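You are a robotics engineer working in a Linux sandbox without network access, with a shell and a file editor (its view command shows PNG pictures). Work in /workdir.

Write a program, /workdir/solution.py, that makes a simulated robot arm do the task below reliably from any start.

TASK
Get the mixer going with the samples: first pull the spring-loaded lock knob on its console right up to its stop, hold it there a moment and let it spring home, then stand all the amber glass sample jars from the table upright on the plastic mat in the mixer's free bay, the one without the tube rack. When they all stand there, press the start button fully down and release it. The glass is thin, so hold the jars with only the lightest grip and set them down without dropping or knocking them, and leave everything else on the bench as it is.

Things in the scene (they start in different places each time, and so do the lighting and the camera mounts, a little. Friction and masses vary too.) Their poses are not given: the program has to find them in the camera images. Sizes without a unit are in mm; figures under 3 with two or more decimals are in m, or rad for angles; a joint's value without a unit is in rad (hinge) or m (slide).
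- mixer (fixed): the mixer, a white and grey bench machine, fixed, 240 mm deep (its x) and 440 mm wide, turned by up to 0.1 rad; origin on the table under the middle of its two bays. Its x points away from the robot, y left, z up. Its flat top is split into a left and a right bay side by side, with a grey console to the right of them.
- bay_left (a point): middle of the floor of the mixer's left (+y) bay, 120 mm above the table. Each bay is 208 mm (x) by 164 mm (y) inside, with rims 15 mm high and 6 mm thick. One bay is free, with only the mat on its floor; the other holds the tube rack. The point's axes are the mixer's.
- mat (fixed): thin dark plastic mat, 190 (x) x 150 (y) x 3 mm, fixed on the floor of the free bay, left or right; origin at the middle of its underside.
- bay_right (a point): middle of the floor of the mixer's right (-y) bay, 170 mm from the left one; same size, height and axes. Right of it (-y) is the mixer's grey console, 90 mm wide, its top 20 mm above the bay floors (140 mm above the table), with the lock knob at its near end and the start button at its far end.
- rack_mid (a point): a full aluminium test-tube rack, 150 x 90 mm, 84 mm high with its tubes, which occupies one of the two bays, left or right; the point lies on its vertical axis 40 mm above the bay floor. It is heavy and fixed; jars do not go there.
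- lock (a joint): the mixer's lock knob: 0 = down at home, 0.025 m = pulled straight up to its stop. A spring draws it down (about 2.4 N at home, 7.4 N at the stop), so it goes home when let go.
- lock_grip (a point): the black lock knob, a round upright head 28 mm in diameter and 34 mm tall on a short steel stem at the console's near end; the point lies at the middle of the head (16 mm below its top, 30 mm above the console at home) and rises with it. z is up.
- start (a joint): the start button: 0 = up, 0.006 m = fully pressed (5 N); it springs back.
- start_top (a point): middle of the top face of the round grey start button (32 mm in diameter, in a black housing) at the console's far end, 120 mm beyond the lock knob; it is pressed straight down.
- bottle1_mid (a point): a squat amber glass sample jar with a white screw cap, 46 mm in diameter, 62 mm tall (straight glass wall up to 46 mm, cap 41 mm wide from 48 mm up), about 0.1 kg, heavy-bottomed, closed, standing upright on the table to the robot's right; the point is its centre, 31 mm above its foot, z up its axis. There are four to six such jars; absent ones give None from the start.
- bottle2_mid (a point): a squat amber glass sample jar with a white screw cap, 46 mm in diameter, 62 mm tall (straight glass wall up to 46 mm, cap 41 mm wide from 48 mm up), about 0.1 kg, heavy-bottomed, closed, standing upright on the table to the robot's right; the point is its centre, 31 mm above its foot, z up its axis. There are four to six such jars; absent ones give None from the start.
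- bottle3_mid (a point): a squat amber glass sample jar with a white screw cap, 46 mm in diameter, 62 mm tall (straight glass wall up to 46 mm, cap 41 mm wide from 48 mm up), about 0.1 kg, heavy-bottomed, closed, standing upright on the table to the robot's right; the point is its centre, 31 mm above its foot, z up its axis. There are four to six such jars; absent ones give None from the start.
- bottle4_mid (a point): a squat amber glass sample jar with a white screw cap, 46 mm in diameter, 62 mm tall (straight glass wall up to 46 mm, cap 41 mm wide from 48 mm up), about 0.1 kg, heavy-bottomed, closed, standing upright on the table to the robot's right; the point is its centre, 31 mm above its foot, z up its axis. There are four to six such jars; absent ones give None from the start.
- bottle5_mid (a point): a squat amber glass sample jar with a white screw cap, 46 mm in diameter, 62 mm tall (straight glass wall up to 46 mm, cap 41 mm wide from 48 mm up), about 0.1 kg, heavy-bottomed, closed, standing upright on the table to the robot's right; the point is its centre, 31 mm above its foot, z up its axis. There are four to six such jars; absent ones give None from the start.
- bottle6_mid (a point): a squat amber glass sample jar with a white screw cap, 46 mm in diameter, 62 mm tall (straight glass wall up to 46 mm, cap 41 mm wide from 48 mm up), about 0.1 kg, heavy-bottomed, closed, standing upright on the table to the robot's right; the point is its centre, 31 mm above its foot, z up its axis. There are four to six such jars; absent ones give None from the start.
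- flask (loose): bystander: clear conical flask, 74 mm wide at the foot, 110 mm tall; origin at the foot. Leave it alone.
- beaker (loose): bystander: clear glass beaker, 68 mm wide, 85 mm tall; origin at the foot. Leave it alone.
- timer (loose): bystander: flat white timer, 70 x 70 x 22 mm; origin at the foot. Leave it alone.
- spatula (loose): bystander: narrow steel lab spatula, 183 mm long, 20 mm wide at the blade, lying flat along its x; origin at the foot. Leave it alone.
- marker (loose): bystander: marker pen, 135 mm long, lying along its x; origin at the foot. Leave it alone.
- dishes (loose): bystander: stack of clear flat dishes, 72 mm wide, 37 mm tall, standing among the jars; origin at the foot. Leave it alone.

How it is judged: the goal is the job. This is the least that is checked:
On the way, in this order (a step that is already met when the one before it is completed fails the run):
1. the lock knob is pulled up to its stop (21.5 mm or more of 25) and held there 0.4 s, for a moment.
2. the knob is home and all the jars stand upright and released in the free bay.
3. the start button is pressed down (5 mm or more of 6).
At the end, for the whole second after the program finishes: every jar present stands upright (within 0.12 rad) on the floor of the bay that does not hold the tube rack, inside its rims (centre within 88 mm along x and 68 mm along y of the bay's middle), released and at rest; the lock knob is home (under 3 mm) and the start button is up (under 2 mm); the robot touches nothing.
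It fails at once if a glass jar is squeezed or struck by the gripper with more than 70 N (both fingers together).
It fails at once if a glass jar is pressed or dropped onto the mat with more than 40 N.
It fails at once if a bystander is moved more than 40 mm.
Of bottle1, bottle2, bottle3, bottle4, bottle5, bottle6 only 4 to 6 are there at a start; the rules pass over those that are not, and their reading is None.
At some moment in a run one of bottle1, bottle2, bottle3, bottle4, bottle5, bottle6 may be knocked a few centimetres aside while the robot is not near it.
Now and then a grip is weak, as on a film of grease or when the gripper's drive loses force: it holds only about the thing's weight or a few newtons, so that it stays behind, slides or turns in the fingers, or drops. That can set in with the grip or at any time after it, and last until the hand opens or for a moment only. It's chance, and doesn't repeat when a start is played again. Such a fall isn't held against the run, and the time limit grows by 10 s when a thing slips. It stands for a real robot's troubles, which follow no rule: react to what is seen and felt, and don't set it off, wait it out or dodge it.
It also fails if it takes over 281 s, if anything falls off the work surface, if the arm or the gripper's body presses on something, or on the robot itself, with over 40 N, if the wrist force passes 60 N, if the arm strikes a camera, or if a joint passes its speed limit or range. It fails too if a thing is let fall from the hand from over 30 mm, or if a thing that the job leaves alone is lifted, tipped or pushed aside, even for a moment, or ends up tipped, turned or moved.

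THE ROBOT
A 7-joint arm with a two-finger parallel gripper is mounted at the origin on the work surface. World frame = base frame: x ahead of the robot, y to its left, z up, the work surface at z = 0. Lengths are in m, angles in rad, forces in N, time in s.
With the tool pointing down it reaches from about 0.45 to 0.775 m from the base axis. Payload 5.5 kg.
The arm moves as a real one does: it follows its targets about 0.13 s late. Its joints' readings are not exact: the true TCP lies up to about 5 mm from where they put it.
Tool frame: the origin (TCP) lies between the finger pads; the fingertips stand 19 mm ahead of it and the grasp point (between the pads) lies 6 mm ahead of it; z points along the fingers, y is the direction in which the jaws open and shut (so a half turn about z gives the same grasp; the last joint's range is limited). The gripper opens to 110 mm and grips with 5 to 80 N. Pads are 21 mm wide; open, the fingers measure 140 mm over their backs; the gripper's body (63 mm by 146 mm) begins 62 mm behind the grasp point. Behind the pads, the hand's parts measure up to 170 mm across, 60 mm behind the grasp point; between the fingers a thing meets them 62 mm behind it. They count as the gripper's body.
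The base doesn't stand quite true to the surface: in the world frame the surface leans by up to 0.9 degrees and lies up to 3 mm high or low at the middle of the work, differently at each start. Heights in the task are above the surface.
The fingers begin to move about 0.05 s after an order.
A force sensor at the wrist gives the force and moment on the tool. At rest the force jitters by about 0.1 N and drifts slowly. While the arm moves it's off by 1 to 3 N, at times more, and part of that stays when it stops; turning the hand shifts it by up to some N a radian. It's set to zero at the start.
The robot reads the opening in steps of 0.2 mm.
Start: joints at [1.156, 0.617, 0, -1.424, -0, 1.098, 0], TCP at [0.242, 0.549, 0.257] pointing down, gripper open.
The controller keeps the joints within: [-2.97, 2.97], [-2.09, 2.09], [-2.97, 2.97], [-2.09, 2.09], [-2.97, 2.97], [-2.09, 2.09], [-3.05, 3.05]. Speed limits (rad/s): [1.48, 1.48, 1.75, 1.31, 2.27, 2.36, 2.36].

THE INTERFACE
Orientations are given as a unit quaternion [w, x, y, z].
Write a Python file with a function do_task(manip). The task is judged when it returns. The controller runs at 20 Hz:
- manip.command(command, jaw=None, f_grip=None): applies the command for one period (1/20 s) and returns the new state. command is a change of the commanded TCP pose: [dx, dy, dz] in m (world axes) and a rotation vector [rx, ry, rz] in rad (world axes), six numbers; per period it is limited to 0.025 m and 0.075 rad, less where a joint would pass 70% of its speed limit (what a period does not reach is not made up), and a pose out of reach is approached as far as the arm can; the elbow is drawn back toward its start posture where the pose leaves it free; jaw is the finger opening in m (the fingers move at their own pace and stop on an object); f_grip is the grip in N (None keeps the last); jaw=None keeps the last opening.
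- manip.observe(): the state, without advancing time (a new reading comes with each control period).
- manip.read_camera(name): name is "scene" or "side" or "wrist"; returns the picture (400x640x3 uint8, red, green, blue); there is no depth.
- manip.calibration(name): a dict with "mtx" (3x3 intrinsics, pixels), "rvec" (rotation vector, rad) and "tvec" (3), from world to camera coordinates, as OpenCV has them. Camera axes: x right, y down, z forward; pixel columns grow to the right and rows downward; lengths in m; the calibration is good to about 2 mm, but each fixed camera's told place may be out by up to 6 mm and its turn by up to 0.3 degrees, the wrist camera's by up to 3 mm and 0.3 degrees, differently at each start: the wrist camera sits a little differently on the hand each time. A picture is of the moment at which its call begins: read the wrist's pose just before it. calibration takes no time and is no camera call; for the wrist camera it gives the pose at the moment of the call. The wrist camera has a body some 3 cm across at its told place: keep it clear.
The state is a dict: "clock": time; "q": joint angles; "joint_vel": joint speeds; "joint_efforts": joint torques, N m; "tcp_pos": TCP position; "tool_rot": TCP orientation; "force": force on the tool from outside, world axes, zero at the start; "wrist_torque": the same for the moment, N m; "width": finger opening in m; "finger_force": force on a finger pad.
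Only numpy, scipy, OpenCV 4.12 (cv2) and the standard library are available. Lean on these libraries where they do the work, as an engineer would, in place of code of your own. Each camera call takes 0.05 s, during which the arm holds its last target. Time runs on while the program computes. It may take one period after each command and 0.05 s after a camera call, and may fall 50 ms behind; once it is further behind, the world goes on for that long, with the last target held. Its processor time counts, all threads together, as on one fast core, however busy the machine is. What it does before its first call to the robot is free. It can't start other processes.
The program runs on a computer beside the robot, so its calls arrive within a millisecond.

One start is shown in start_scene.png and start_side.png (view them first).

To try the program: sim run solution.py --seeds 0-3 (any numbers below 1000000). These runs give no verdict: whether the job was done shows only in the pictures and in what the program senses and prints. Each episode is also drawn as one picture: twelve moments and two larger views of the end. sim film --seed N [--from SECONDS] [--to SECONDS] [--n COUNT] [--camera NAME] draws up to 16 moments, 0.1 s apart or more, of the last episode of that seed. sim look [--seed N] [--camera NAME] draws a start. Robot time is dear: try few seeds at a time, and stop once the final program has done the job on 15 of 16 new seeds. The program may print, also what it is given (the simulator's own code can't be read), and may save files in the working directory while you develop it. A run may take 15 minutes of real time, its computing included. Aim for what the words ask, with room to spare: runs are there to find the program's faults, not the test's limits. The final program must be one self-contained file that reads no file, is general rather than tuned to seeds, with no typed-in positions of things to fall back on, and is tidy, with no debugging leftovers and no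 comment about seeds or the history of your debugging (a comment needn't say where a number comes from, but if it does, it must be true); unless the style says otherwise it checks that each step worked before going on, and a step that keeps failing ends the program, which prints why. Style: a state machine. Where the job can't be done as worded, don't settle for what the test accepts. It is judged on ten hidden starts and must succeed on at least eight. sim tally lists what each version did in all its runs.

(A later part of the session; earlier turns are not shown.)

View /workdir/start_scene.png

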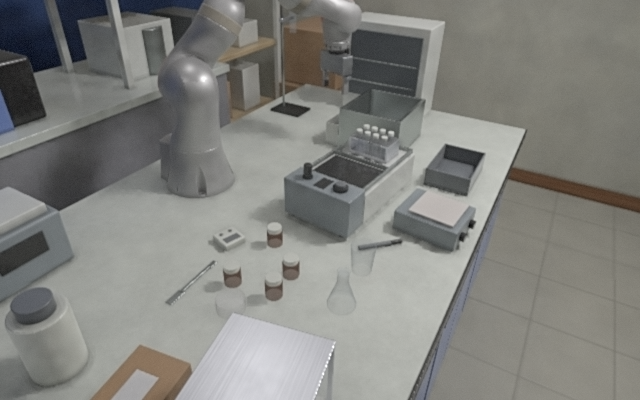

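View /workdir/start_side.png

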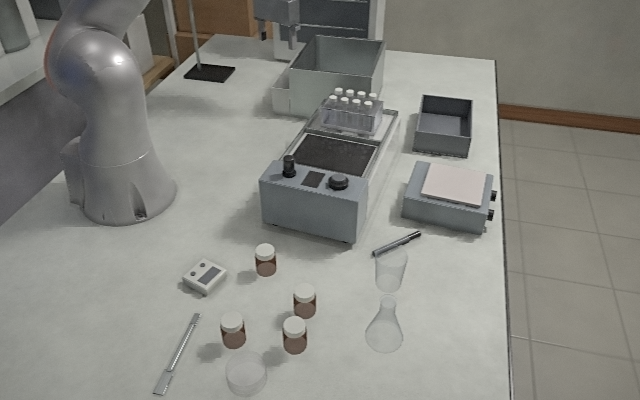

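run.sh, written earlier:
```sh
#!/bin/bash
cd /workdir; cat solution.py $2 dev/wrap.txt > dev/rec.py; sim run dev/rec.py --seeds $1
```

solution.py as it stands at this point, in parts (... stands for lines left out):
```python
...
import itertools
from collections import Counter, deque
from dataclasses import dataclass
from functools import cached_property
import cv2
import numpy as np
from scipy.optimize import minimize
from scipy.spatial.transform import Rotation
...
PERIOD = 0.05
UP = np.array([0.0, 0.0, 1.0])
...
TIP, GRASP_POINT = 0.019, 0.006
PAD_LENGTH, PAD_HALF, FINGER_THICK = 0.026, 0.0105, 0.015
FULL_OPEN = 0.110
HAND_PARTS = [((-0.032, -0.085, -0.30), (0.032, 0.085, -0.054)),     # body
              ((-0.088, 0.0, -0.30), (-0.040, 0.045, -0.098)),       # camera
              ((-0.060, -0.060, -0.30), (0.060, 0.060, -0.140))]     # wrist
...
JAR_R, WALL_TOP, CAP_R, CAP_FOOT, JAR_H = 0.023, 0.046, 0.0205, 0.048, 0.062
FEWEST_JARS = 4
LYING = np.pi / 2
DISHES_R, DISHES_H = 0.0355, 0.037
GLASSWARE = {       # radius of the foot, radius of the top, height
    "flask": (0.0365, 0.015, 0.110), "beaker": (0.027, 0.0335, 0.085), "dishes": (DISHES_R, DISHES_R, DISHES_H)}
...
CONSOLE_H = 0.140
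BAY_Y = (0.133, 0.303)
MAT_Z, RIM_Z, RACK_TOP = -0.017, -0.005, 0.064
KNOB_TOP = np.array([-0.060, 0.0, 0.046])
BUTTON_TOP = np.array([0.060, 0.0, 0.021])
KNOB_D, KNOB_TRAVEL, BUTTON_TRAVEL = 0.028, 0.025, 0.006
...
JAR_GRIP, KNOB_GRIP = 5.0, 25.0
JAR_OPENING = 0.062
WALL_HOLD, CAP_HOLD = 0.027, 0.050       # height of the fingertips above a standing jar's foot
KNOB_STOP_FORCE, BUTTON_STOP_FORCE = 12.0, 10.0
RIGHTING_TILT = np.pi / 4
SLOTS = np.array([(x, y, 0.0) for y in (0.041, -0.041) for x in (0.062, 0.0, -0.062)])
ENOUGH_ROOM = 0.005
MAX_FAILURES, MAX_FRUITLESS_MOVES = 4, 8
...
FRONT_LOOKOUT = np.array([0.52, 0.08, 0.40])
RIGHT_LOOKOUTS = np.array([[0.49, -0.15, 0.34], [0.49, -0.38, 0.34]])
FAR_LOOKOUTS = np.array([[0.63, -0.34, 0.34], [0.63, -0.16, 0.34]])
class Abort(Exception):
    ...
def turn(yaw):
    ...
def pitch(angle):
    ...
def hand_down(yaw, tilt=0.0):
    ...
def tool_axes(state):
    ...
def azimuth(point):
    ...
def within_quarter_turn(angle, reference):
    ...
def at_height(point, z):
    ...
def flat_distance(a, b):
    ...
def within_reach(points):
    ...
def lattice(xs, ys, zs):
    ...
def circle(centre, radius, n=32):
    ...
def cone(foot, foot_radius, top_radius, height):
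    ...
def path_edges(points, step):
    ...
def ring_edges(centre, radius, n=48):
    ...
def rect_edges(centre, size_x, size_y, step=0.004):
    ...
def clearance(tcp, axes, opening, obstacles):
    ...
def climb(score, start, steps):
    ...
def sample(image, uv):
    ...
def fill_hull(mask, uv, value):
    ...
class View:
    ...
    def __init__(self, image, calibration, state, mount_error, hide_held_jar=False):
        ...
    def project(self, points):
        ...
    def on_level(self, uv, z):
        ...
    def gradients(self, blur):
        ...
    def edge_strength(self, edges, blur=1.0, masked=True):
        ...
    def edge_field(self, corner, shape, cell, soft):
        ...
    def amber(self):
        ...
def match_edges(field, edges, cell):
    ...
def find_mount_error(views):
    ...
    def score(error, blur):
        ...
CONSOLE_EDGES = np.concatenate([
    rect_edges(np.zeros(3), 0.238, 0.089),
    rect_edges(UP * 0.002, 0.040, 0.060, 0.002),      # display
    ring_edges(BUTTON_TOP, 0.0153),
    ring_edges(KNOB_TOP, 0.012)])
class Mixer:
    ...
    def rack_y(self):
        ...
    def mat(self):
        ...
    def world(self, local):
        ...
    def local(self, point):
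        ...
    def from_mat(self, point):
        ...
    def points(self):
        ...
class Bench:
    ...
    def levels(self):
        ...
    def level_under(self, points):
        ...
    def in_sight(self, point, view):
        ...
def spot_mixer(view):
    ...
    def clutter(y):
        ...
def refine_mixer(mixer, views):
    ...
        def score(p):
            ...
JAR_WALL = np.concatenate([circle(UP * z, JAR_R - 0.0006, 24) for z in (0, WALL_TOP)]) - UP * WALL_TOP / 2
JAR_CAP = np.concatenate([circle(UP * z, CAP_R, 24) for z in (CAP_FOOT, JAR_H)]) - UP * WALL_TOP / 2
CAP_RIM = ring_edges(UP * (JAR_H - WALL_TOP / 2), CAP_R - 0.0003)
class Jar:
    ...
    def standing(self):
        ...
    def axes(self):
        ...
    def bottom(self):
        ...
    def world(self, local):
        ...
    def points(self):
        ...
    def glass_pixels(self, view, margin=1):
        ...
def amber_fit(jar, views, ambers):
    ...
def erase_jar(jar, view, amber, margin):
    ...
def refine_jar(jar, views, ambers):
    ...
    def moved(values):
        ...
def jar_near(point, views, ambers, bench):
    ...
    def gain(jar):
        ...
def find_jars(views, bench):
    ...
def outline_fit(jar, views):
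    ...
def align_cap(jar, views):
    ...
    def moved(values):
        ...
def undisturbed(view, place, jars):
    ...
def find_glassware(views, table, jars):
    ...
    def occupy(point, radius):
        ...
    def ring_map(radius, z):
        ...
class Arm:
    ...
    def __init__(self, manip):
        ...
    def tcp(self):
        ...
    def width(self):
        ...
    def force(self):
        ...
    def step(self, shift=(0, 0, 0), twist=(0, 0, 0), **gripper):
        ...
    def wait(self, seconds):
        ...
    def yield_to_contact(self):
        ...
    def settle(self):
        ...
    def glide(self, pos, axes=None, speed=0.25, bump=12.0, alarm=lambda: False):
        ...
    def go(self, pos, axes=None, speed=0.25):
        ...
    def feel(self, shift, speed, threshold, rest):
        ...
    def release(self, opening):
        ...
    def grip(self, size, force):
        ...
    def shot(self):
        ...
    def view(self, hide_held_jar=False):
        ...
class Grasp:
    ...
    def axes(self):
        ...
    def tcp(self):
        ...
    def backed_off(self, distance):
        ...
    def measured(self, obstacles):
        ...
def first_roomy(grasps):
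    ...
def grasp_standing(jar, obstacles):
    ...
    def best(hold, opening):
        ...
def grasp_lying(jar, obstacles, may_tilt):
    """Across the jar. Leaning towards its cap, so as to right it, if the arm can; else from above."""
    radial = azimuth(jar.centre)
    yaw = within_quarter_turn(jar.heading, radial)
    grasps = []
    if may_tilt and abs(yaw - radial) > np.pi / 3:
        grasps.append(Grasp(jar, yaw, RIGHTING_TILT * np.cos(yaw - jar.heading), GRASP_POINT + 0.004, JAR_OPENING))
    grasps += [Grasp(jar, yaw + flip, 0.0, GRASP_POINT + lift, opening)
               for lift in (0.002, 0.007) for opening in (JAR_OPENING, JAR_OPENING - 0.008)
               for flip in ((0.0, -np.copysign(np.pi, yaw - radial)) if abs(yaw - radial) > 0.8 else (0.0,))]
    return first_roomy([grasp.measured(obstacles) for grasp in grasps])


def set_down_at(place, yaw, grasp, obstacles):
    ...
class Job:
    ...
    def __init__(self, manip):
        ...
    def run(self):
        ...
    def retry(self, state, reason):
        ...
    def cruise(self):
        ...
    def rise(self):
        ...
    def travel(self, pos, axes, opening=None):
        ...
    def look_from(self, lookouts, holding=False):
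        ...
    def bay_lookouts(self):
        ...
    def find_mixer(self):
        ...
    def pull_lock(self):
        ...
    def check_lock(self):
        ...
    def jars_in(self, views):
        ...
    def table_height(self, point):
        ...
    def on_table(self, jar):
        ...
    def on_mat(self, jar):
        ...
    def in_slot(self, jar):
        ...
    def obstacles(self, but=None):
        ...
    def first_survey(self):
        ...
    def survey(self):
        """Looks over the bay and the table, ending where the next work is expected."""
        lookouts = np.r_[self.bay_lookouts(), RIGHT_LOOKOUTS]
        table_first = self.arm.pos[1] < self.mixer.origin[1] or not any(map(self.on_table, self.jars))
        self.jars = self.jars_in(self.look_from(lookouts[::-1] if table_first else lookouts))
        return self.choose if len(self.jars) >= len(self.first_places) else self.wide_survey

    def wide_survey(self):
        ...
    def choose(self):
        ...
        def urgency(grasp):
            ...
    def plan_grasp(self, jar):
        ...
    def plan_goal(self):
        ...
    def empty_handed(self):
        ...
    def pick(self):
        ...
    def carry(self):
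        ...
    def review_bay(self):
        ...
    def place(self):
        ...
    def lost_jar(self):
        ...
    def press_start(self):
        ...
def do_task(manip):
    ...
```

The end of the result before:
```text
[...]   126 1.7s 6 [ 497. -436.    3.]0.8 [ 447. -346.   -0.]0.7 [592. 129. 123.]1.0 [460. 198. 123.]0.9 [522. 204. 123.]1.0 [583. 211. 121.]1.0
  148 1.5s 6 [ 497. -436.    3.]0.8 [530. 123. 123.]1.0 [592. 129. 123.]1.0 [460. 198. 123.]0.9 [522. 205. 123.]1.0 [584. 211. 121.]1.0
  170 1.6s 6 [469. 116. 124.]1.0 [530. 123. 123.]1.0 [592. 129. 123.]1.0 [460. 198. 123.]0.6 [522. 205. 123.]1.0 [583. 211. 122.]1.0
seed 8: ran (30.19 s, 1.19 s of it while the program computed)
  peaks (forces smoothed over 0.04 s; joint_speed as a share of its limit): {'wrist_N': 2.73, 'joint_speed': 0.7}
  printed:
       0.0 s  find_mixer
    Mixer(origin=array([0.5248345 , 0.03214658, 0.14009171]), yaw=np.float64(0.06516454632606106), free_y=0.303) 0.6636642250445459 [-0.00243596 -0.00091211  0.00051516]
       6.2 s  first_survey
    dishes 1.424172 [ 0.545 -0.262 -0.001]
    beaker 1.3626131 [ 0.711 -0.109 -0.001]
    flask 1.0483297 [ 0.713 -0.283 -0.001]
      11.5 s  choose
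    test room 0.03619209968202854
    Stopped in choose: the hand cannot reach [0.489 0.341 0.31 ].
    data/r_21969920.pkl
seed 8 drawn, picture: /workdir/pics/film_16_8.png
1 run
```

```bash
cd /workdir; python3 - <<'E'
import pickle,numpy as np
np.set_printoptions(precision=2,suppress=True,linewidth=170)
L=pickle.load(open('data/r_21969920.pkl','rb'))['log']
for r in L[L[:,0]>11][::12]: print('%.1f'%r[0],r[1:4],r[9:16])
E
```

```text
11.0 [ 0.63 -0.2   0.34] [-0.29  0.7  -0.05 -1.07  0.03  1.38 -0.33]
12.4 [ 0.63 -0.16  0.34] [-0.23  0.67 -0.03 -1.12  0.02  1.35 -0.26]
13.0 [ 0.62 -0.19  0.34] [-0.3   0.69 -0.04 -1.1   0.09  1.41 -0.17]
13.6 [ 0.58 -0.26  0.32] [-0.49  0.74 -0.06 -1.06  0.28  1.52  0.09]
14.2 [ 0.53 -0.35  0.31] [-0.74  0.82 -0.06 -1.03  0.5   1.6   0.47]
14.8 [ 0.49 -0.43  0.3 ] [-0.95  0.88 -0.03 -1.03  0.66  1.59  0.85]
15.4 [ 0.46 -0.47  0.29] [-1.07  0.9   0.03 -1.04  0.7   1.54  1.06]
16.0 [ 0.46 -0.47  0.27] [-1.11  0.93  0.1  -1.06  0.66  1.49  1.07]
16.6 [ 0.46 -0.47  0.11] [-1.14  1.14  0.16 -1.07  0.61  1.3   0.94]
17.2 [ 0.46 -0.47  0.08] [-1.16  1.2   0.2  -1.06  0.57  1.26  0.94]
17.8 [ 0.48 -0.46  0.06] [-1.16  1.22  0.24 -1.07  0.55  1.2   0.95]
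18.4 [ 0.49 -0.44  0.03] [-1.14  1.26  0.27 -1.09  0.53  1.14  0.95]
19.0 [ 0.5  -0.43  0.03] [-1.15  1.27  0.29 -1.09  0.51  1.12  0.96]
19.6 [ 0.5  -0.43  0.03] [-1.15  1.27  0.31 -1.09  0.5   1.12  0.97]
20.2 [ 0.5  -0.43  0.04] [-1.16  1.25  0.32 -1.1   0.49  1.13  0.98]
20.8 [ 0.5  -0.43  0.19] [-1.18  1.01  0.34 -1.15  0.49  1.26  1.11]
21.4 [ 0.5  -0.43  0.29] [-1.18  0.89  0.36 -1.11  0.5   1.39  1.21]
22.0 [ 0.5  -0.41  0.29] [-1.18  0.85  0.37 -1.19  0.5   1.35  1.21]
22.6 [ 0.49 -0.28  0.29] [-1.15  0.63  0.44 -1.59  0.6   1.12  1.19]
23.2 [ 0.49 -0.06  0.3 ] [-1.    0.37  0.59 -2.    0.83  0.8   1.23]
23.8 [0.51 0.15 0.31] [-0.62  0.29  0.74 -2.09  0.94  0.44  1.53]
24.4 [0.5  0.3  0.31] [-0.12  0.32  0.6  -2.01  0.78  0.22  1.96]
25.0 [0.5  0.34 0.32] [ 0.05  0.34  0.5  -1.97  0.71  0.2   2.09]
25.6 [0.49 0.34 0.31] [ 0.03  0.33  0.55 -2.01  0.72  0.14  2.08]
26.2 [0.49 0.34 0.31] [ 0.41  0.31  0.14 -1.88  0.38  0.4   2.47]
26.8 [0.49 0.34 0.31] [ 0.65  0.54 -0.05 -1.4  -0.01  1.17  2.8 ]
27.4 [0.49 0.34 0.31] [ 0.73  0.91 -0.09 -0.87 -0.15  1.87  2.76]
28.0 [0.49 0.34 0.31] [ 0.76  1.05 -0.15 -0.69 -0.17  2.08  2.7 ]
28.6 [0.49 0.34 0.31] [ 0.85  1.08 -0.41 -0.69 -0.01  2.09  2.59]
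```

```bash
cd /workdir; sed -i 's|if may_tilt and abs(yaw - radial) > np.pi / 3:|if may_tilt and abs(yaw - radial) > np.radians(70):      # the wrist leans freely only sideways|' solution.py
sed -i "s|yaw+(0.2 if where=='bay' else .9)|azimuth(place)-np.pi/2+(0.1 if where=='bay' else -.6)|; s|self.cruise+.02),g.axes)|self.cruise+.02),hand_down(h.yaw))|" dev/lay.txt; dev/run.sh 8 dev/lay.txt | cut -c1-200
```

```text
seed 8: ran (224.0 s, 4.05 s of it while the program computed)
  peaks (forces smoothed over 0.04 s; joint_speed as a share of its limit): {'wrist_N': 17.3, 'joint_speed': 0.7}
  printed:
       0.0 s  find_mixer
    Mixer(origin=array([0.52491464, 0.03217497, 0.14022471]), yaw=np.float64(0.06487443994907095), free_y=0.303) 0.6623056404608508 [-0.00243635 -0.00090804  0.00048008]
       6.1 s  first_survey
    dishes 1.42545 [ 0.545 -0.262 -0.001]
    beaker 1.3537672 [ 0.711 -0.109 -0.001]
    flask 1.0425553 [ 0.713 -0.283 -0.001]
      11.4 s  choose
    test room 0.03630999356312309
      31.7 s  choose
    test room 0.025532895929721154
      50.1 s  survey
      60.5 s  choose
           [ 0.4258 -0.3482 -0.0006] LYING 0.28 
           [ 0.5171 -0.4091 -0.0007]  
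           [ 0.556  -0.1649 -0.003 ]  
           [ 0.43   -0.1939 -0.0019]  
    plan [ 0.556 -0.165 -0.003] yaw 0.00 tilt 0.00 depth 0.023 open 0.062 room 0.015 | [0.564 0.379 0.123] yaw 0.06 tilt -0.00 depth 0.023 open 0.060 room 0.015 |
      60.5 s  pick
    pick [-0.0002 -0.0001  0.    ] 0.0 1246.2692 1331.0
      68.8 s  carry
      74.0 s  place
    place True [ 0.      0.0001 -0.0042] [-0.9 -0.6  8.3] 0.045899999999999996
      78.9 s  survey
      85.7 s  choose
           [0.5659 0.3782 0.1213]  [ 0.0633  0.0396 -0.0019]
           [ 0.4256 -0.3477 -0.0006] LYING 0.30 
           [ 0.5172 -0.4082 -0.0008]  
           [ 0.4304 -0.1932 -0.0019]  
    plan [ 0.43  -0.193 -0.002] yaw 0.00 tilt 0.00 depth 0.023 open 0.062 room 0.071 | [0.503 0.375 0.123] yaw 0.06 tilt -0.00 depth 0.023 open 0.060 room 0.015 |
      85.7 s  pick
    pick [0.0001 0.0004 0.    ] 0.0 1245.3425 1326.0
      93.0 s  carry
      98.4 s  place
    place True [ 0.      0.0001 -0.0035] [-0.7 -0.1  5.8] 0.045899999999999996
     103.1 s  survey
     109.8 s  choose
           [0.5657 0.3783 0.1213]  [ 0.0631  0.0397 -0.0019]
           [0.5039 0.3744 0.1218]  [ 0.0012  0.0398 -0.0014]
           [ 0.4252 -0.3481 -0.0006] LYING 0.30 
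           [ 0.5171 -0.4083 -0.0008]  
    plan [ 0.517 -0.408 -0.001] yaw 0.00 tilt 0.00 depth 0.023 open 0.062 room 0.038 | [0.441 0.371 0.123] yaw 0.06 tilt -0.00 depth 0.023 open 0.060 room 0.015 |
     109.8 s  pick
    pick [0.0013 0.0005 0.    ] 0.0 1190.3699 1308.0
     116.2 s  carry
     122.9 s  place
    place True [-0.      0.0001 -0.002 ] [-0.5  0.2  4. ] 0.045899999999999996
     127.4 s  survey
     134.0 s  choose
           [0.5658 0.3782 0.1213]  [ 0.0632  0.0396 -0.0019]
           [0.5038 0.3744 0.1219]  [ 0.0011  0.0398 -0.0013]
           [0.4414 0.3705 0.1222]  [-0.0614  0.04   -0.001 ]
           [ 0.4253 -0.3477 -0.0006] LYING 0.28 
    plan [ 0.425 -0.348 -0.001] yaw 0.28 tilt 0.00 depth 0.008 open 0.062 room 0.086 | [ 0.462 -0.345 -0.001] yaw 0.93 tilt -0.00 depth 0.008 open 0.060 room 0.042 |
     134.0 s  pick
    pick [-0.0001  0.0002  0.    ] 0.28906826175786243 5362.616 5381.0
     141.1 s  carry
     144.0 s  place
    place True [0.     0.     0.0001] [-1.1  0.9  8.1] 0.045675
     149.2 s  survey
     157.1 s  choose
           [0.5658 0.3783 0.1211]  [ 0.0633  0.0397 -0.0021]
           [0.5037 0.3745 0.1216]  [ 0.0011  0.04   -0.0016]
           [0.4413 0.3705 0.1219]  [-0.0615  0.0401 -0.0014]
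           [ 0.4621 -0.3455 -0.0009] LYING 0.93 
    plan [ 0.462 -0.345 -0.001] yaw -2.21 tilt -0.79 depth 0.010 open 0.062 room 0.016 | [ 0.462 -0.345 -0.001] yaw -2.21 tilt 0.79 depth 0.010 open 0.060 room 0.059 |
     157.1 s  pick
    pick [-0.0003 -0.0011  0.    ] 0.9383947776592014 4881.7065 4916.0
     166.7 s  carry
     170.7 s  place
    place True [0.    0.    0.001] [ 0.1 -0.8  4.2] 0.04545
     175.7 s  survey
     185.5 s  choose
           [0.5659 0.3783 0.1211]  [ 0.0634  0.0398 -0.0022]
           [0.5037 0.3745 0.1214]  [ 0.0011  0.04   -0.0018]
           [0.4412 0.3706 0.1216]  [-0.0616  0.0401 -0.0017]
           [ 0.4596 -0.3498 -0.0008]  
    plan [ 0.46  -0.35  -0.001] yaw 0.00 tilt 0.00 depth 0.023 open 0.062 room 0.051 | [0.57  0.298 0.123] yaw 0.06 tilt -0.00 depth 0.023 open 0.060 room 0.013 |
     185.5 s  pick
    pick [0.0007 0.0007 0.    ] 0.0 1205.602 1311.0
     194.4 s  carry
     200.2 s  place
    place True [ 0.0001  0.0001 -0.0028] [-1.2  0.1  8.3] 0.045899999999999996
     204.9 s  survey
     213.6 s  choose
           [0.5658 0.3782 0.1212]  [ 0.0632  0.0397 -0.002 ]
           [0.5702 0.2961 0.1216]  [ 0.0623 -0.0425 -0.0016]
           [0.5038 0.3744 0.1217]  [ 0.0011  0.0399 -0.0015]
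           [0.4413 0.3705 0.1219]  [-0.0615  0.04   -0.0013]
     213.6 s  press_start
    button 0.00013509395440747252 [-5.5 -0.8 16.6] 0.0061007582013678785
    Done.
    data/r_21999560.pkl
seed 8 drawn, picture: /workdir/pics/film_17_8.png
1 run
```

```bash
cd /workdir; python3 - <<'E'
s=open('solution.py').read()
def rep(a,b,n=1):
    global s
    assert s.count(a)==n,(a,s.count(a))
    s=s.replace(a,b)
rep('''        """Looks over the bay and the table, ending where the next work is expected."""
        lookouts = np.r_[self.bay_lookouts(), RIGHT_LOOKOUTS]
        table_first = self.arm.pos[1] < self.mixer.origin[1] or not any(map(self.on_table, self.jars))
        self.jars = self.jars_in(self.look_from(lookouts[::-1] if table_first else lookouts))
''','''        """Looks again at the table, and at the bay too if the hand has come near the mixer."""
        if self.mixer.local(self.arm.pos)[1] < -0.1:
            seen = self.jars_in(self.look_from(RIGHT_LOOKOUTS[::-1]))
            self.jars = [jar for jar in self.jars if not self.on_table(jar)] + list(filter(self.on_table, seen))
        else:
            lookouts = np.r_[self.bay_lookouts(), RIGHT_LOOKOUTS]
            self.jars = self.jars_in(self.look_from(lookouts if any(map(self.on_table, self.jars)) else lookouts[::-1]))
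''')
open('solution.py','w').write(s)
E
cat > dev/drop.txt <<'E'

class TestJob(Job):
    def find_mixer(self):
        r=super().find_mixer(); self.todo=[-.1,.0,.09,.2] if self.mixer.free_y>.2 else [-.1,.0,.08]; return self.first_survey
    def carry(self):
        arm=self.arm; self.n=getattr(self,'n',0)+1
        if not self.todo or not self.grasp.jar.standing or not self.on_table(self.grasp.jar): return super().carry()
        y=self.todo.pop(0); orig=arm.step; done=[]
        def step(*a,**k):
            if not done and arm.tcp[2]>self.cruise-.02 and self.mixer.local(arm.tcp)[1]>y: done.append(1); print('DROP',arm.state['clock'],self.mixer.local(arm.tcp)); k['jaw']=.05
            elif done and len(done)<5: done.append(1)
            elif len(done)==5: k['jaw']=0.
            orig(*a,**k)
        arm.step=step
        try: return super().carry()
        finally: arm.step=orig
E
dev/run.sh 0,8 dev/drop.txt | cut -c1-200
```

```text
seed 0: stopped at 291.01 s: out of time (291.01 s, 6.33 s of it while the program computed)
  peaks (forces smoothed over 0.04 s; joint_speed as a share of its limit): {'wrist_N': 21.83, 'joint_speed': 0.7}
  printed:
       0.0 s  find_mixer
    Mixer(origin=array([ 0.50262219, -0.00332538,  0.14158853]), yaw=np.float64(-0.08273595649447169), free_y=0.133) 0.6712796968028417 [-0.00319468  0.00121487  0.0008372 ]
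       6.2 s  first_survey
    dishes 1.2849597 [ 0.56  -0.344  0.001]
    flask 1.0544689 [ 0.726 -0.266  0.001]
    beaker 0.9715031 [ 0.69  -0.122  0.001]
      11.5 s  choose
           [ 0.5046 -0.4248 -0.001 ]  
           [ 0.4384 -0.3417  0.0008]  
           [ 0.4223 -0.161   0.0024]  
           [ 0.5544 -0.17    0.0019]  
    plan [ 0.554 -0.17   0.002] yaw 0.00 tilt 0.00 depth 0.023 open 0.062 room 0.029 | [0.579 0.165 0.125] yaw -0.08 tilt -0.00 depth 0.023 open 0.060 room 0.015 |
      11.5 s  pick
    pick [ 0.0012 -0.0008  0.    ] 0.0 1234.8953 1351.0
      19.0 s  carry
    DROP 21.175 [ 0.06589516 -0.0958501   0.13189791]
      21.6 s  lost_jar
              a jar slipped from the fingers
      22.0 s  survey
      27.3 s  choose
           [ 0.4779 -0.3224  0.0006] LYING 5.33 
           [ 0.4374 -0.342   0.0006]  
           [ 5.047e-01 -4.248e-01 -2.000e-04]  
           [ 0.4231 -0.1607  0.002 ]  
    plan [ 0.423 -0.161  0.002] yaw 0.00 tilt 0.00 depth 0.023 open 0.062 room 0.031 | [0.579 0.165 0.125] yaw -0.08 tilt -0.00 depth 0.023 open 0.060 room 0.015 |
      27.3 s  pick
    pick [ 0.0002 -0.0006  0.    ] 0.0 1243.9896 1376.0
      34.7 s  carry
    DROP 37.4417 [0.00079175 0.01139012 0.13193818]
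      37.8 s  lost_jar
              a jar slipped from the fingers
      38.2 s  survey
      43.3 s  choose
           [0.5385 0.1702 0.1295] LYING 1.51 [0.0214 0.0429 0.005 ]
           [ 0.4777 -0.3224  0.0006] LYING 5.32 
           [ 0.4375 -0.3421  0.0006]  
           [ 5.047e-01 -4.247e-01 -2.000e-04]  
    plan [0.538 0.17  0.13 ] yaw 1.51 tilt 0.00 depth 0.008 open 0.062 room 0.028 | [ 0.488 -0.166  0.002] yaw 1.24 tilt -0.00 depth 0.008 open 0.060 room 0.022 |
      43.3 s  pick
    pick [-0.0004  0.0007  0.    ] 1.5079414609839072 5417.208 5420.0
      51.5 s  carry
      54.7 s  place
    place True [ 0.     -0.0001  0.0016] [-0.7  0.7  9.3] 0.04545
      59.5 s  survey
      64.5 s  wide_survey
      72.9 s  choose
           [ 0.4782 -0.3223  0.0006] LYING 5.30 
           [ 0.4376 -0.3422  0.0006]  
           [ 0.4878 -0.1646  0.0018] LYING 1.25 
           [ 0.4418 -0.416  -0.    ]  
    plan [ 0.438 -0.342  0.001] yaw 0.52 tilt 0.00 depth 0.023 open 0.062 room 0.007 | [0.579 0.165 0.125] yaw -0.08 tilt -0.00 depth 0.023 open 0.060 room 0.015 |
      72.9 s  pick
    pick [ 0.     -0.0003  0.    ] 0.0 1325.3381 1355.0
      80.8 s  carry
    DROP 84.7833 [0.04433658 0.08024893 0.13190748]
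      85.2 s  lost_jar
              a jar slipped from the fingers
      85.5 s  survey
      90.7 s  choose
           [0.5885 0.1635 0.1285] LYING 1.18 [0.0718 0.0404 0.0039]
           [ 0.488  -0.1647  0.0018] LYING 1.23 
           [ 0.4786 -0.3215  0.0007] LYING 5.28 
           [ 0.4419 -0.4159 -0.    ]  
    plan [0.589 0.164 0.128] yaw 1.18 tilt 0.00 depth 0.013 open 0.062 room 0.009 | [ 0.43  -0.251  0.002] yaw 1.04 tilt -0.00 depth 0.013 open 0.060 room 0.017 |
      90.7 s  pick
    pick [0.0003 0.0008 0.    ] 1.1411030304845708 5406.076 5413.0
      98.7 s  carry
     102.5 s  place
    place True [ 0.     -0.0001  0.0004] [-0.3  0.6  9.5] 0.045675
     107.4 s  survey
     112.1 s  choose
           [ 0.4871 -0.1648  0.0018] LYING 1.25 
           [ 0.4778 -0.3205  0.0007] LYING 2.15 
           [ 0.4299 -0.2503  0.0013] LYING 1.03 
           [ 0.4419 -0.4159 -0.    ]  
    plan [ 0.442 -0.416 -0.   ] yaw 0.00 tilt 0.00 depth 0.023 open 0.062 room 0.026 | [0.579 0.165 0.125] yaw -0.08 tilt -0.00 depth 0.023 open 0.060 room 0.015 |
     112.1 s  pick
    pick [ 0.0005 -0.0013  0.    ] 0.0 1278.3081 1362.0
     119.1 s  carry
     124.5 s  place
    place True [0.     0.0001 0.0028] [-1.1  0.2  6.6] 0.045899999999999996
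     128.0 s  survey
     134.2 s  choose
           [ 0.4879 -0.1648  0.0018] LYING 1.23 
           [ 0.4784 -0.322   0.0006] LYING 5.27 
           [0.5785 0.1658 0.1271]  [0.0616 0.0418 0.0025]
           [ 0.4299 -0.2504  0.0013] LYING 1.02 
    plan [ 0.488 -0.165  0.002] yaw 1.23 tilt 0.00 depth 0.008 open 0.062 room 0.021 | [ 0.488 -0.166  0.002] yaw 1.24 tilt -0.00 depth 0.008 open 0.060 room 0.022 |
     134.2 s  pick
    pick [-0.0002 -0.0011  0.    ] 1.2405485822088553 5300.8955 5390.0
     142.4 s  carry
     144.3 s  place
    place True [ 0.      0.     -0.0005] [-1.   0.2  9.3] 0.04545
     149.5 s  survey
     154.5 s  choose
           [0.5785 0.1658 0.1271]  [0.0616 0.0418 0.0025]
           [ 0.4877 -0.1639  0.0018] LYING 1.24 
           [ 0.4779 -0.3202  0.0007] LYING 2.14 
           [ 0.4294 -0.2506  0.0013] LYING 1.04 
    plan [ 0.488 -0.164  0.002] yaw 1.24 tilt 0.00 depth 0.008 open 0.062 room 0.020 | [ 0.488 -0.166  0.002] yaw 1.24 tilt -0.00 depth 0.008 open 0.060 room 0.022 |
     154.5 s  pick
    pick [ 0.0003 -0.0012  0.    ] 1.2551314286796647 5296.434 5381.0
     162.5 s  carry
     164.4 s  place
    place True [ 0.     -0.     -0.0005] [-1.1  0.6 10.2] 0.04545
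     169.5 s  survey
     174.6 s  choose
           [0.5785 0.1658 0.1271]  [0.0616 0.0418 0.0025]
           [ 0.4872 -0.1643  0.0018] LYING 1.27 
           [ 0.4775 -0.32    0.0007] LYING 2.15 
           [ 0.4295 -0.2502  0.0013] LYING 1.03 
    plan [ 0.487 -0.164  0.002] yaw -1.87 tilt 0.00 depth 0.008 open 0.062 room 0.045 | [ 0.554 -0.17   0.002] yaw -1.87 tilt -0.00 depth 0.008 open 0.060 room 0.029 |
     174.6 s  pick
    pick [ 0.0014 -0.0017  0.    ] 1.2615088078229386 5836.365 5969.0
     183.3 s  carry
     185.7 s  place
    place True [ 0.0001  0.     -0.0002] [-0.5 -0.1  3.5] 0.045675
     190.8 s  survey
     196.6 s  choose
           [0.5785 0.1658 0.1271]  [0.0616 0.0418 0.0025]
           [ 0.5534 -0.1683  0.0017] LYING 1.24 
           [ 0.4781 -0.3208  0.0007] LYING 2.12 
           [ 0.4293 -0.2507  0.0013] LYING 1.04 
    plan [ 0.553 -0.168  0.002] yaw 1.24 tilt 0.00 depth 0.008 open 0.062 room 0.019 | [ 0.488 -0.166  0.002] yaw 1.24 tilt -0.00 depth 0.008 open 0.060 room 0.022 |
     196.6 s  pick
    pick [ 0.0005 -0.0011  0.    ] 1.2549448094863975 5305.5186 5370.0
     204.5 s  carry
     206.9 s  place
    place True [-0.     -0.      0.0229] [-1.3  0.6 15.2] 0.038024999999999996
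     210.2 s  survey
     215.1 s  choose
           [0.5785 0.1658 0.1271]  [0.0616 0.0418 0.0025]
           [ 0.488  -0.1643  0.0018] LYING 1.25 
           [ 0.4778 -0.3204  0.0007] LYING 2.14 
           [ 0.4301 -0.2504  0.0013] LYING 1.03 
    plan [ 0.488 -0.164  0.002] yaw -1.89 tilt 0.00 depth 0.008 open 0.062 room 0.046 | [ 0.554 -0.17   0.002] yaw -1.87 tilt -0.00 depth 0.008 open 0.060 room 0.029 |
     215.1 s  pick
    pick [ 0.0013 -0.0016  0.    ] 1.2542901822976318 5848.5215 5967.0
     224.0 s  carry
     226.4 s  place
    place True [ 0.0001  0.     -0.0002] [-0.4  0.2  3.6] 0.04545
     231.5 s  survey
     237.3 s  choose
           [0.5785 0.1658 0.1271]  [0.0616 0.0418 0.0025]
           [ 0.5534 -0.1683  0.0017] LYING 1.28 
           [ 0.4782 -0.3202  0.0007] LYING 2.15 
           [ 0.4293 -0.2507  0.0013] LYING 1.04 
    plan [ 0.553 -0.168  0.002] yaw -1.86 tilt 0.00 depth 0.008 open 0.062 room 0.028 | [ 0.488 -0.166  0.002] yaw -1.90 tilt -0.00 depth 0.008 open 0.060 room 0.024 |
     237.3 s  pick
    pick [ 0.0015 -0.0019  0.    ] 1.2666386972798567 5847.3457 5948.0
     245.9 s  carry
     248.4 s  place
    place True [-0.0001  0.     -0.0005] [-1.   0.4  5.3] 0.04545
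     253.5 s  survey
     259.3 s  choose
           [0.5785 0.1658 0.1271]  [0.0616 0.0418 0.0025]
           [ 0.4876 -0.1639  0.0018] LYING 1.25 
           [ 0.4782 -0.3203  0.0007] LYING 2.14 
           [ 0.4293 -0.2507  0.0013] LYING 1.04 
    plan [ 0.488 -0.164  0.002] yaw -1.89 tilt 0.00 depth 0.008 open 0.062 room 0.047 | [ 0.488 -0.166  0.002] yaw -1.90 tilt -0.00 depth 0.008 open 0.060 room 0.024 |
     259.3 s  pick
    pick [ 0.0013 -0.0018  0.    ] 1.2413756646938603 5839.5566 5967.0
     268.1 s  carry
     270.0 s  place
    place True [-0.      0.     -0.0005] [-1.5  0.4  9.2] 0.04545
     275.1 s  survey
     280.9 s  choose
           [0.5785 0.1658 0.1271]  [0.0616 0.0418 0.0025]
           [ 0.4875 -0.1636  0.0018] LYING 1.25 
           [ 0.478  -0.3203  0.0007] LYING 2.14 
           [ 0.4295 -0.2508  0.0013] LYING 1.05 
    plan [ 0.487 -0.164  0.002] yaw -1.89 tilt 0.00 depth 0.008 open 0.062 room 0.048 | [ 0.488 -0.166  0.002] yaw -1.90 tilt -0.00 depth 0.008 open 0.060 room 0.024 |
     280.9 s  pick
    pick [ 0.0013 -0.0019  0.    ] 1.2446901645118238 5851.6885 5962.0
     289.6 s  carry
    data/r_22050542.pkl
seed 8: ran (139.87 s, 8.62 s of it while the program computed)
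  peaks (forces smoothed over 0.04 s; joint_speed as a share of its limit): {'wrist_N': 3.79, 'joint_speed': 0.66}
  printed:
       0.0 s  find_mixer
    Mixer(origin=array([0.52454184, 0.03209288, 0.13978901]), yaw=np.float64(0.06429450217883347), free_y=0.303) 0.6641125760816521 [-0.00241911 -0.00089952  0.00052276]
       6.2 s  first_survey
    dishes 1.427483 [ 0.545 -0.262 -0.001]
    beaker 1.3475482 [ 0.711 -0.109 -0.001]
    flask 1.0568982 [ 0.713 -0.283 -0.001]
      11.5 s  choose
           [ 5.000e-01 -4.287e-01 -4.000e-04]  
           [ 4.332e-01 -3.455e-01  4.000e-04]  
           [ 0.5558 -0.1652 -0.0032]  
           [ 0.4252 -0.2618 -0.002 ]  
    plan [ 0.556 -0.165 -0.003] yaw -0.17 tilt 0.00 depth 0.023 open 0.062 room 0.015 | [0.564 0.379 0.123] yaw 0.06 tilt -0.00 depth 0.023 open 0.060 room 0.015 |
      11.5 s  pick
    pick [0.0002 0.0005 0.    ] 0.0 1241.886 1307.0
      19.2 s  carry
    DROP 21.8167 [ 0.0269498 -0.0973455  0.1498957]
      22.2 s  lost_jar
              a jar slipped from the fingers
      22.6 s  survey
      29.0 s  wide_survey
      39.1 s  choose
           [ 5.003e-01 -4.286e-01 -4.000e-04]  
           [ 0.4341 -0.3454 -0.0008]  
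           [ 0.4317 -0.1946 -0.0019]  
    plan [ 0.432 -0.195 -0.002] yaw 0.00 tilt 0.00 depth 0.023 open 0.062 room 0.056 | [0.564 0.379 0.123] yaw 0.06 tilt -0.00 depth 0.023 open 0.060 room 0.015 |
      39.1 s  pick
    pick [-0.001   0.0018  0.    ] 0.0 1226.0815 1328.0
      47.2 s  carry
    DROP 50.5417 [-0.03861139  0.01017772  0.14990251]
      50.9 s  lost_jar
              a jar slipped from the fingers
      51.3 s  survey
      57.3 s  wide_survey
      67.8 s  choose
           [0.4982 0.1009 0.1265]  [-0.0218 -0.2326  0.0037]
           [ 5.000e-01 -4.287e-01 -4.000e-04]  
           [ 0.4346 -0.3453 -0.0008]  
    plan [0.498 0.101 0.126] yaw -1.57 tilt 0.00 depth 0.046 open 0.052 room 0.005 | [0.564 0.379 0.123] yaw 0.06 tilt -0.00 depth 0.046 open 0.050 room 0.018 |
      67.8 s  pick
    pick [0.     0.0029 0.    ] 0.0 1342.2861 1395.0
              a jar was no longer where it had been seen
      72.1 s  survey
      79.9 s  wide_survey
      90.0 s  choose
           [0.4973 0.0952 0.1337]  [-0.0231 -0.2383  0.0109]
           [ 5.001e-01 -4.286e-01 -4.000e-04]  
           [ 0.4341 -0.3454 -0.0008]  
    plan [0.497 0.095 0.134] yaw -1.57 tilt 0.00 depth 0.023 open 0.062 room 0.010 | [0.564 0.379 0.123] yaw 0.06 tilt -0.00 depth 0.023 open 0.060 room 0.015 |
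      90.0 s  pick
    pick [0.0011 0.0078 0.    ] 0.0 1413.2759 1471.0
              a jar was no longer where it had been seen
      94.3 s  survey
     102.0 s  wide_survey
     112.2 s  choose
           [0.4956 0.1018 0.1245]  [-0.0244 -0.2316  0.0017]
           [ 5.001e-01 -4.287e-01 -4.000e-04]  
           [ 0.4342 -0.3453 -0.0008]  
    plan [0.496 0.102 0.124] yaw -1.57 tilt 0.00 depth 0.046 open 0.052 room 0.004 | [0.564 0.379 0.123] yaw 0.06 tilt -0.00 depth 0.046 open 0.050 room 0.018 |
     112.2 s  pick
    pick [0.0024 0.0029 0.    ] 0.0 1328.7858 1386.0
              a jar was no longer where it had been seen
     116.5 s  survey
     124.3 s  wide_survey
     134.4 s  choose
           [0.4983 0.1011 0.1275]  [-0.0218 -0.2324  0.0047]
           [ 5.004e-01 -4.285e-01 -4.000e-04]  
           [ 0.4343 -0.3453 -0.0008]  
    plan [0.498 0.101 0.127] yaw -1.57 tilt 0.00 depth 0.046 open 0.052 room 0.004 | [0.564 0.379 0.123] yaw 0.06 tilt -0.00 depth 0.046 open 0.050 room 0.018 |
     134.4 s  pick
    pick [0.0013 0.0006 0.    ] 0.0 1306.13 1336.0
    Stopped in pick: a jar was no longer where it had been seen, 4 times.
    data/r_22023817.pkl
seed 0 drawn, picture: /workdir/pics/film_19_0.png
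seed 8 drawn, picture: /workdir/pics/film_19_8.png
2 run
```

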